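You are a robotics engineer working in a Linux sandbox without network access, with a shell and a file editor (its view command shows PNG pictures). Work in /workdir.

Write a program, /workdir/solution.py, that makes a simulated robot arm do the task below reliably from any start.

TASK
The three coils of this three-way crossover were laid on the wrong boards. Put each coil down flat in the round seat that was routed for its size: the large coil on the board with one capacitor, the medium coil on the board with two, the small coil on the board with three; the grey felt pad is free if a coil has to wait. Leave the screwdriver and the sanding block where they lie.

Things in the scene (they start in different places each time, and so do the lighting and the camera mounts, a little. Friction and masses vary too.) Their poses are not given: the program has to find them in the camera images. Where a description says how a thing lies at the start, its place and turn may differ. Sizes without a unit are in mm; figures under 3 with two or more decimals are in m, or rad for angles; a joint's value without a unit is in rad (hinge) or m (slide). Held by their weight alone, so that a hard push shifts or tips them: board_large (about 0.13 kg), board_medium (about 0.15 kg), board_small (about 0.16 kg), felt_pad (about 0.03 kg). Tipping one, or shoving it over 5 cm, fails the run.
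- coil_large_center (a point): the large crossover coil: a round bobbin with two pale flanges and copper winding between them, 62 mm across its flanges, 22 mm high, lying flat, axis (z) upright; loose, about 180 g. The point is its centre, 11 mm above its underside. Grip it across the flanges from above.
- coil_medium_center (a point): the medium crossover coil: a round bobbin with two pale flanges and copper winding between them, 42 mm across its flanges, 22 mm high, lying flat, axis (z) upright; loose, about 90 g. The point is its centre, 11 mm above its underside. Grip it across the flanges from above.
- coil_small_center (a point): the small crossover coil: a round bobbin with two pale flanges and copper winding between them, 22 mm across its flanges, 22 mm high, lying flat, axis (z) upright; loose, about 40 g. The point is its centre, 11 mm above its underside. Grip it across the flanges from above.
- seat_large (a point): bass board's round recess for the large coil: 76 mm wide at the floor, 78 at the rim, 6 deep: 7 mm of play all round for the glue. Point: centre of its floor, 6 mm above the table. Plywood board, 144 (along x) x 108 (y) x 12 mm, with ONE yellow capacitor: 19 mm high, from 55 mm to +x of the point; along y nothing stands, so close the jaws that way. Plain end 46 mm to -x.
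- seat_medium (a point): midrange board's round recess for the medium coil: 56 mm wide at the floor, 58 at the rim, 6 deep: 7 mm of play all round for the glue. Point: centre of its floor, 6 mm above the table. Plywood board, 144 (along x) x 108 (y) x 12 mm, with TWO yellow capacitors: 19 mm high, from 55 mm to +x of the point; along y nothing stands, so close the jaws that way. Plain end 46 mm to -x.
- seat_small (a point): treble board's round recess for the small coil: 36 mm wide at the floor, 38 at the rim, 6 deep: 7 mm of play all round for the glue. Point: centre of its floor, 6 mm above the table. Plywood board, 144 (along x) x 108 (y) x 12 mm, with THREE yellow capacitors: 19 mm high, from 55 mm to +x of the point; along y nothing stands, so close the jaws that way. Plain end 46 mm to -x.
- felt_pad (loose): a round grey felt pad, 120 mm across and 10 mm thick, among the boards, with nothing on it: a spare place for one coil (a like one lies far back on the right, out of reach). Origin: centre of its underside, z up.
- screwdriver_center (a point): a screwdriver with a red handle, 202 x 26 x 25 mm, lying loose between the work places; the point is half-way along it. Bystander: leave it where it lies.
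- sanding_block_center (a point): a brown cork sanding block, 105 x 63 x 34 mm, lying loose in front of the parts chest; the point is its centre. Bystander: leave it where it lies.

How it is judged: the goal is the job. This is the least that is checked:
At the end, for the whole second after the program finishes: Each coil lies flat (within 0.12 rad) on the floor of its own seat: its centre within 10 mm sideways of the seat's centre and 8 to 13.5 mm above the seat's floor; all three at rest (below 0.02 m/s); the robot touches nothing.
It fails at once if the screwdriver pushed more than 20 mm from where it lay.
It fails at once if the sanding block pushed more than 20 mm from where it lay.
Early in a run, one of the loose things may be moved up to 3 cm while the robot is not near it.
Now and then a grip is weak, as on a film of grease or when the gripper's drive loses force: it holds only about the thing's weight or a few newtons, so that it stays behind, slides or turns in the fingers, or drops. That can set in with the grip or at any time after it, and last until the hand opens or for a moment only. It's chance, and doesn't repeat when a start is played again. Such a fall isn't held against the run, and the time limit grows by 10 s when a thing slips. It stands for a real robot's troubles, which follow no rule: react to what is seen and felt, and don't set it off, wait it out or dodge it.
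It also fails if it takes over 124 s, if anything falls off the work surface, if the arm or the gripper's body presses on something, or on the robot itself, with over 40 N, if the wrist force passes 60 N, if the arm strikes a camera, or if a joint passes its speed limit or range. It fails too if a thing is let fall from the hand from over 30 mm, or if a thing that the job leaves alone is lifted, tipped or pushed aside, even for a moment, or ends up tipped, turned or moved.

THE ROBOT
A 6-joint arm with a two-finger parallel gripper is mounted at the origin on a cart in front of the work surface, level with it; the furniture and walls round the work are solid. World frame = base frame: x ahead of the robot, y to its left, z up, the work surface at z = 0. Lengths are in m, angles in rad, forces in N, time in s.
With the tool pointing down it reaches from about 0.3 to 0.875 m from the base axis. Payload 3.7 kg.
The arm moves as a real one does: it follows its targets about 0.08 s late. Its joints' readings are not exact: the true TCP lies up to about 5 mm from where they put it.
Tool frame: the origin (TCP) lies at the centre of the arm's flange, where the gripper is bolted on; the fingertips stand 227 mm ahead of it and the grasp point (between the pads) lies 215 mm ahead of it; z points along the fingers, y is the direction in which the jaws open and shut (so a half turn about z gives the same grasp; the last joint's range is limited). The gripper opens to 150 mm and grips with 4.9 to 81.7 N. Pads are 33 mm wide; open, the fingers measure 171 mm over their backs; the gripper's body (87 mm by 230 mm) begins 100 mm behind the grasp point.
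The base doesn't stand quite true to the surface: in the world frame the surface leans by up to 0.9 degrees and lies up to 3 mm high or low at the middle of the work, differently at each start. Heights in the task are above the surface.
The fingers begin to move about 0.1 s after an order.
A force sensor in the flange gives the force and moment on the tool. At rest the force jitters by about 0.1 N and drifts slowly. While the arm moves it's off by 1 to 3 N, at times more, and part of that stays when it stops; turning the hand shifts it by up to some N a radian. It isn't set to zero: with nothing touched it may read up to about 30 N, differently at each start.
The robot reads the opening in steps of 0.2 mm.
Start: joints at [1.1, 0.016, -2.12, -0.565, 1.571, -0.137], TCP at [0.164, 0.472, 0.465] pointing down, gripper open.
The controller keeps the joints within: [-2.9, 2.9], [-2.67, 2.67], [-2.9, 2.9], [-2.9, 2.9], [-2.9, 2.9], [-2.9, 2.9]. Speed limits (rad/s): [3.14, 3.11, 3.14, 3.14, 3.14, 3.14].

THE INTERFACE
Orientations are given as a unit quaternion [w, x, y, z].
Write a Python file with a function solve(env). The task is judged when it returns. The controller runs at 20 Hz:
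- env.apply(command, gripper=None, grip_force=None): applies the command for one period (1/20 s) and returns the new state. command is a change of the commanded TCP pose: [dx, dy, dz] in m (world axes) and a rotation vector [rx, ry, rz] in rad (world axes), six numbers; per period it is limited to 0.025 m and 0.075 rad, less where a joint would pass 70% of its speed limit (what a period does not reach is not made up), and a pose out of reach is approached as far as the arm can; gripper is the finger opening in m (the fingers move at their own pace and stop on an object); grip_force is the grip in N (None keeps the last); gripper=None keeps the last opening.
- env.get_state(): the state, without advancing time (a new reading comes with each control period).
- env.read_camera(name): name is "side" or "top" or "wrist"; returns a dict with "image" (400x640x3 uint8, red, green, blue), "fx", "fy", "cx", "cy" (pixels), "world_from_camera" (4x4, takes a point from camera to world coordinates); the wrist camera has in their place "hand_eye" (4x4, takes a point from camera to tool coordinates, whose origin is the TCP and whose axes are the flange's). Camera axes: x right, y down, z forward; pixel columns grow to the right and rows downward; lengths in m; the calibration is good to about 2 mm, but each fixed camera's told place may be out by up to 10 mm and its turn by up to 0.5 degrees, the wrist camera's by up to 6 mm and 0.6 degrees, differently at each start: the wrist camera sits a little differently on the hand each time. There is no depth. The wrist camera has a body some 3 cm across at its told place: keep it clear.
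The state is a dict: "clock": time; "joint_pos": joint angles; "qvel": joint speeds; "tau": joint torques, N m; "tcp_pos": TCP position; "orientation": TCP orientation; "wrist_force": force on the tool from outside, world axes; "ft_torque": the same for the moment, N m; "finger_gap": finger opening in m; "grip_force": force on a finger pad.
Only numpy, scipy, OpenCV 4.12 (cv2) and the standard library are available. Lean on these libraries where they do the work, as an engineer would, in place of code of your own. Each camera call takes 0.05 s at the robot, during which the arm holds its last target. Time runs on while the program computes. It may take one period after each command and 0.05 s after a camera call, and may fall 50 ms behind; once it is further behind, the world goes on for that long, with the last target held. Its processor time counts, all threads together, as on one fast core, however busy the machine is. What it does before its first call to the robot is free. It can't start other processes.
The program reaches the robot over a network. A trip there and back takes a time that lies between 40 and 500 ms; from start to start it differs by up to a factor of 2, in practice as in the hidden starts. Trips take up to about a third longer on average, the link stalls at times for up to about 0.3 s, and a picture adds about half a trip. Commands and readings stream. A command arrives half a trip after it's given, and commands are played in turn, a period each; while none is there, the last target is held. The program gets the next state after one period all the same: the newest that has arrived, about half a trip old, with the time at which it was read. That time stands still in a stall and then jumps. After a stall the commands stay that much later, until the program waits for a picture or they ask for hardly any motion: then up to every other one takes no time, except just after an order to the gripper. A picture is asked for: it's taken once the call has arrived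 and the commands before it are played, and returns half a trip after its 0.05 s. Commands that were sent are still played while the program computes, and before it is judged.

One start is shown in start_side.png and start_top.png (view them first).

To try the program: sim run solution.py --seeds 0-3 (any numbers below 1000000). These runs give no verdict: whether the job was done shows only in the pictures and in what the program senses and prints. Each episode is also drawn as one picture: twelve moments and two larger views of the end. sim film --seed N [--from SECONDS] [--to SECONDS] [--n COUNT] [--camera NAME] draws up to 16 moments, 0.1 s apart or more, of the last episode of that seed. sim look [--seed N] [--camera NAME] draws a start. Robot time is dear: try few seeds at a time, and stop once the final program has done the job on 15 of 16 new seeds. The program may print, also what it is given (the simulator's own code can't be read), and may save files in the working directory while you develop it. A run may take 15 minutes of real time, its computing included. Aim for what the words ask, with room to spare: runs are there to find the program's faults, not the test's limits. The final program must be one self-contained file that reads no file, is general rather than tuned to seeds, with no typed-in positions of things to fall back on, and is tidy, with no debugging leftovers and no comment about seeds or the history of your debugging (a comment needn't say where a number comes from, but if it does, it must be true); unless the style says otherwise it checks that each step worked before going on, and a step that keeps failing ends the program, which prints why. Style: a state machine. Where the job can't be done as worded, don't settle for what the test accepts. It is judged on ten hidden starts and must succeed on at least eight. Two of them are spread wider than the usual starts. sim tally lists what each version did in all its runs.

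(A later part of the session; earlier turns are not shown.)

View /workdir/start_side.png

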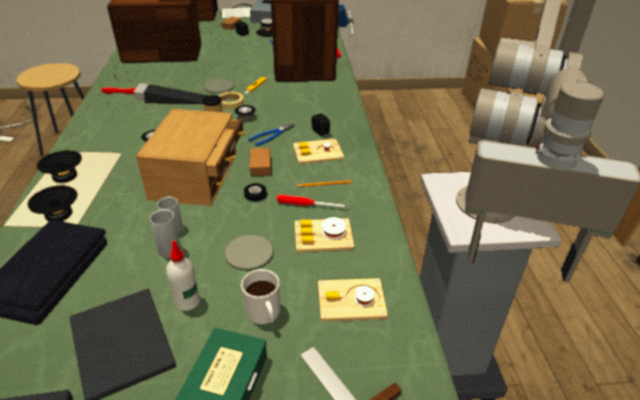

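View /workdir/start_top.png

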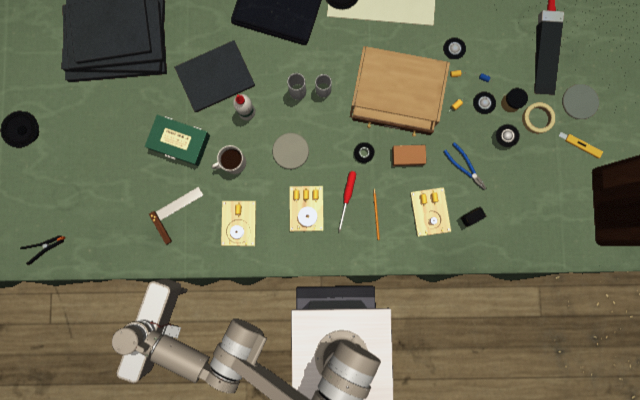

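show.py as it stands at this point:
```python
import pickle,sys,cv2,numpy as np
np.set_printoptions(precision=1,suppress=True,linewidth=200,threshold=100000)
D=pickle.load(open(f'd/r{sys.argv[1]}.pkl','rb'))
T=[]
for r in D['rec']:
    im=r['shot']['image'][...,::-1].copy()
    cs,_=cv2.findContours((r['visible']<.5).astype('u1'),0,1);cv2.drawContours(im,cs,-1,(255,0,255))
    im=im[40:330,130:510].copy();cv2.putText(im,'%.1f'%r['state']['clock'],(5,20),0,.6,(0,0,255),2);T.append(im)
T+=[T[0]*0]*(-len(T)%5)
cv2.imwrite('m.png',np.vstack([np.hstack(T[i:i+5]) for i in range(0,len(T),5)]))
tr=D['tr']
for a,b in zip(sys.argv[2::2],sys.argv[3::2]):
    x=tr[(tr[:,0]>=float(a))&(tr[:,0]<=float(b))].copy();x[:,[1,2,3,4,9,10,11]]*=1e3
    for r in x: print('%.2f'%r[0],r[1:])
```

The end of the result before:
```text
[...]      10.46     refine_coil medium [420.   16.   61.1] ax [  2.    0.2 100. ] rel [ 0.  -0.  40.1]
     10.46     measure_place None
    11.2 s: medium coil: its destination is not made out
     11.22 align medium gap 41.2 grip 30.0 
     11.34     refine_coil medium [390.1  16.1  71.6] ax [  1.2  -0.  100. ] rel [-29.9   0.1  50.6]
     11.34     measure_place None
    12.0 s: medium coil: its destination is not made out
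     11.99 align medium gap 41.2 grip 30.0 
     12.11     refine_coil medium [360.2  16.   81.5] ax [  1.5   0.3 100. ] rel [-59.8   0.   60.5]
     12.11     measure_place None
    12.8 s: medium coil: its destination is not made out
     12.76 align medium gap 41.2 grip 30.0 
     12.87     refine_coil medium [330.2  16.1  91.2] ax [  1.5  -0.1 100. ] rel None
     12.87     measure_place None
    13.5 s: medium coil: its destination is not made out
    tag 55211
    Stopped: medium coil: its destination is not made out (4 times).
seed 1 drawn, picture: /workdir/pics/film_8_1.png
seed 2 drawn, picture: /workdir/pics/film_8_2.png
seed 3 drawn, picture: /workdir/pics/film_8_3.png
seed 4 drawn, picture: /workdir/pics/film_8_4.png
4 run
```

```bash
cd /workdir; python3 show.py 55211; cp m.png m2.png; python3 show.py 20331 26.5 28.2;python3 show.py 3891 52.3 53.4
```

View /workdir/m.png

View /workdir/m2.png

```text
26.55 [655.5 162.8  20.3  21.2  30.    2.4  -0.8  -0.4 655.  162.8  19. ]
26.60 [655.5 162.8  20.1  21.2  30.    2.5  -0.7  -0.1 655.  162.8  18.7]
26.64 [655.5 162.8  19.9  21.2  30.    2.5  -0.6  -0.4 655.  162.8  18.5]
26.69 [655.5 162.8  19.6  21.2  30.    2.6  -0.6  -0.4 655.  162.8  18.3]
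26.74 [655.5 162.8  19.3  21.2  30.    2.3  -0.9  -0.5 655.  162.8  18. ]
26.80 [655.4 162.8  19.   21.2  30.    2.5  -1.1  -0.4 655.  162.8  17.7]
26.85 [655.4 162.8  18.8  21.2  30.    2.5  -1.   -0.5 655.  162.8  17.4]
26.90 [655.5 162.8  18.6  21.2  30.    2.2  -1.2  -0.3 655.  162.8  17.2]
26.94 [655.5 162.8  18.3  21.2  30.    2.7  -1.   -0.2 655.  162.8  16.9]
27.00 [655.5 162.8  18.   21.2  30.    2.7  -1.2  -0.3 655.  162.8  16.7]
27.04 [655.4 162.8  17.8  21.2  30.    2.6  -1.   -0.3 655.  162.8  16.4]
27.10 [655.4 162.8  17.5  21.2  30.    2.4  -0.9  -0.3 655.  162.8  16.2]
27.15 [655.5 162.8  17.3  21.2  30.    2.6  -1.3  -0.3 655.  162.8  15.9]
27.20 [655.5 162.8  17.   21.2  30.    2.3  -1.4  -0.6 655.  162.8  15.7]
27.25 [655.5 162.8  16.7  21.2  30.    2.5  -1.1  -0.5 655.  162.8  15.4]
27.30 [655.4 162.8  16.5  21.2  30.    2.   -1.4  -0.6 655.  162.8  15.1]
27.35 [655.5 162.8  16.2  21.2  30.    2.3  -1.3  -0.2 655.  162.8  14.9]
27.40 [655.4 162.8  16.   21.2  30.    2.4  -1.2  -0.5 655.  162.8  14.6]
27.45 [655.4 162.8  15.7  21.2  30.    1.8  -1.2  -0.7 655.  162.8  14.3]
27.50 [655.4 162.8  15.4  21.2  30.    2.   -1.1  -0.9 655.  162.8  14.1]
27.55 [655.4 162.8  15.2  21.2  30.    1.7  -1.   -0.9 655.  162.8  13.8]
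27.60 [655.4 162.8  14.9  21.2  30.    2.1  -1.4  -0.9 655.  162.8  13.6]
27.65 [655.5 162.8  14.6  21.2  30.    2.   -1.7  -0.8 655.  162.8  13.3]
27.70 [655.4 162.8  14.4  21.2  30.    2.2  -1.8  -0.7 655.  162.8  13. ]
27.75 [655.4 162.8  14.1  21.2  30.    1.9  -1.6  -0.7 655.  162.8  12.8]
27.80 [655.4 162.8  13.9  21.2  30.    1.9  -1.5  -0.6 655.  162.8  12.5]
27.85 [655.5 162.8  13.6  21.2  30.    2.1  -1.9  -0.6 655.  162.8  12.3]
27.89 [655.5 162.8  13.4  21.2  30.    2.1  -1.9  -0.5 655.  162.8  12. ]
27.95 [655.4 162.8  13.1  21.2  30.    2.1  -1.9  -0.4 655.  162.8  11.8]
28.00 [655.4 162.8  12.8  21.2  30.    2.3  -1.9  -0.5 655.  162.8  11.5]
28.04 [655.4 162.8  12.6  21.2  30.    1.8  -1.5  -0.3 655.  162.8  11.2]
28.10 [655.5 162.8  12.3  21.2  30.    1.9  -1.8  -0.4 655.  162.8  11. ]
28.15 [655.5 162.8  12.   21.2  30.    2.   -1.5  -0.4 655.  162.8  10.8]
28.20 [655.4 162.8  11.8  21.2  30.    2.1  -1.7  -0.4 655.  162.8  10.8]
52.34 [512.4 109.6  14.5  46.    0.   -2.3  -4.6  -1.5 512.3 109.6  13.5]
52.39 [512.3 109.6  13.8  46.    0.   -2.7  -4.4  -1.5 512.3 109.6  13.5]
52.43 [512.2 109.6  13.5  46.    0.   -3.   -4.2  -1.5 512.3 109.6  13.5]
52.48 [512.2 109.6  13.4  46.    0.   -3.   -4.1  -1.5 512.3 109.6  13.5]
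52.54 [512.3 109.6  13.4  41.1   0.   -2.8  -4.4  -1.1 512.3 109.6  13.5]
52.58 [512.3 109.6  13.4  35.    0.   -2.9  -4.3  -1.4 512.3 109.6  13.5]
52.64 [512.3 109.6  13.4  25.3   0.   -2.8  -4.4  -1.2 512.3 109.6  13.5]
52.68 [512.3 109.6  13.4  21.1  30.1  -3.3  -4.1  -0.9 512.3 109.6  13.5]
52.73 [512.3 109.6  13.4  21.1  30.   -2.9  -4.1  -1.  512.3 109.6  13.5]
52.78 [512.3 109.6  13.4  21.1  30.   -3.   -4.2  -1.1 512.3 109.6  13.5]
52.83 [512.3 109.6  13.4  21.1  30.   -2.8  -4.3  -1.1 512.3 109.6  13.6]
52.89 [512.3 109.6  13.4  21.8   4.1  -2.9  -3.9  -1.1 512.3 109.6  14. ]
52.93 [512.3 109.6  13.4  21.8   2.7  -2.8  -4.1  -1.3 512.3 109.6  15.2]
52.98 [512.4 109.6  13.7  21.8   2.5  -2.8  -4.1  -1.5 512.3 109.6  17.4]
53.03 [512.2 109.6  14.3  21.8   2.4  -2.8  -3.9  -2.  512.3 109.6  20.7]
53.09 [511.7 109.5  15.9  21.8   2.4  -2.9  -3.6  -2.3 512.3 109.6  24.9]
53.13 [511.3 109.5  17.9  21.8   2.4  -3.1  -3.6  -2.3 512.3 109.6  29.8]
53.19 [511.  109.5  22.3  21.6   2.4  -2.7  -4.1  -3.3 512.3 109.6  35.2]
53.23 [511.2 109.5  26.4  15.4   0.   -2.3  -4.2  -2.7 512.3 109.6  40.5]
53.29 [511.8 109.5  33.    4.4   0.   -3.7  -4.2  -0.7 512.3 109.6  40.8]
53.33 [512.3 109.6  37.8   1.9   0.   -3.5  -4.4  -0.6 512.3 109.6  42.1]
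53.38 [513.5 109.7  42.2   0.7   0.   -3.2  -4.2  -0.8 512.3 109.6  45.1]
```

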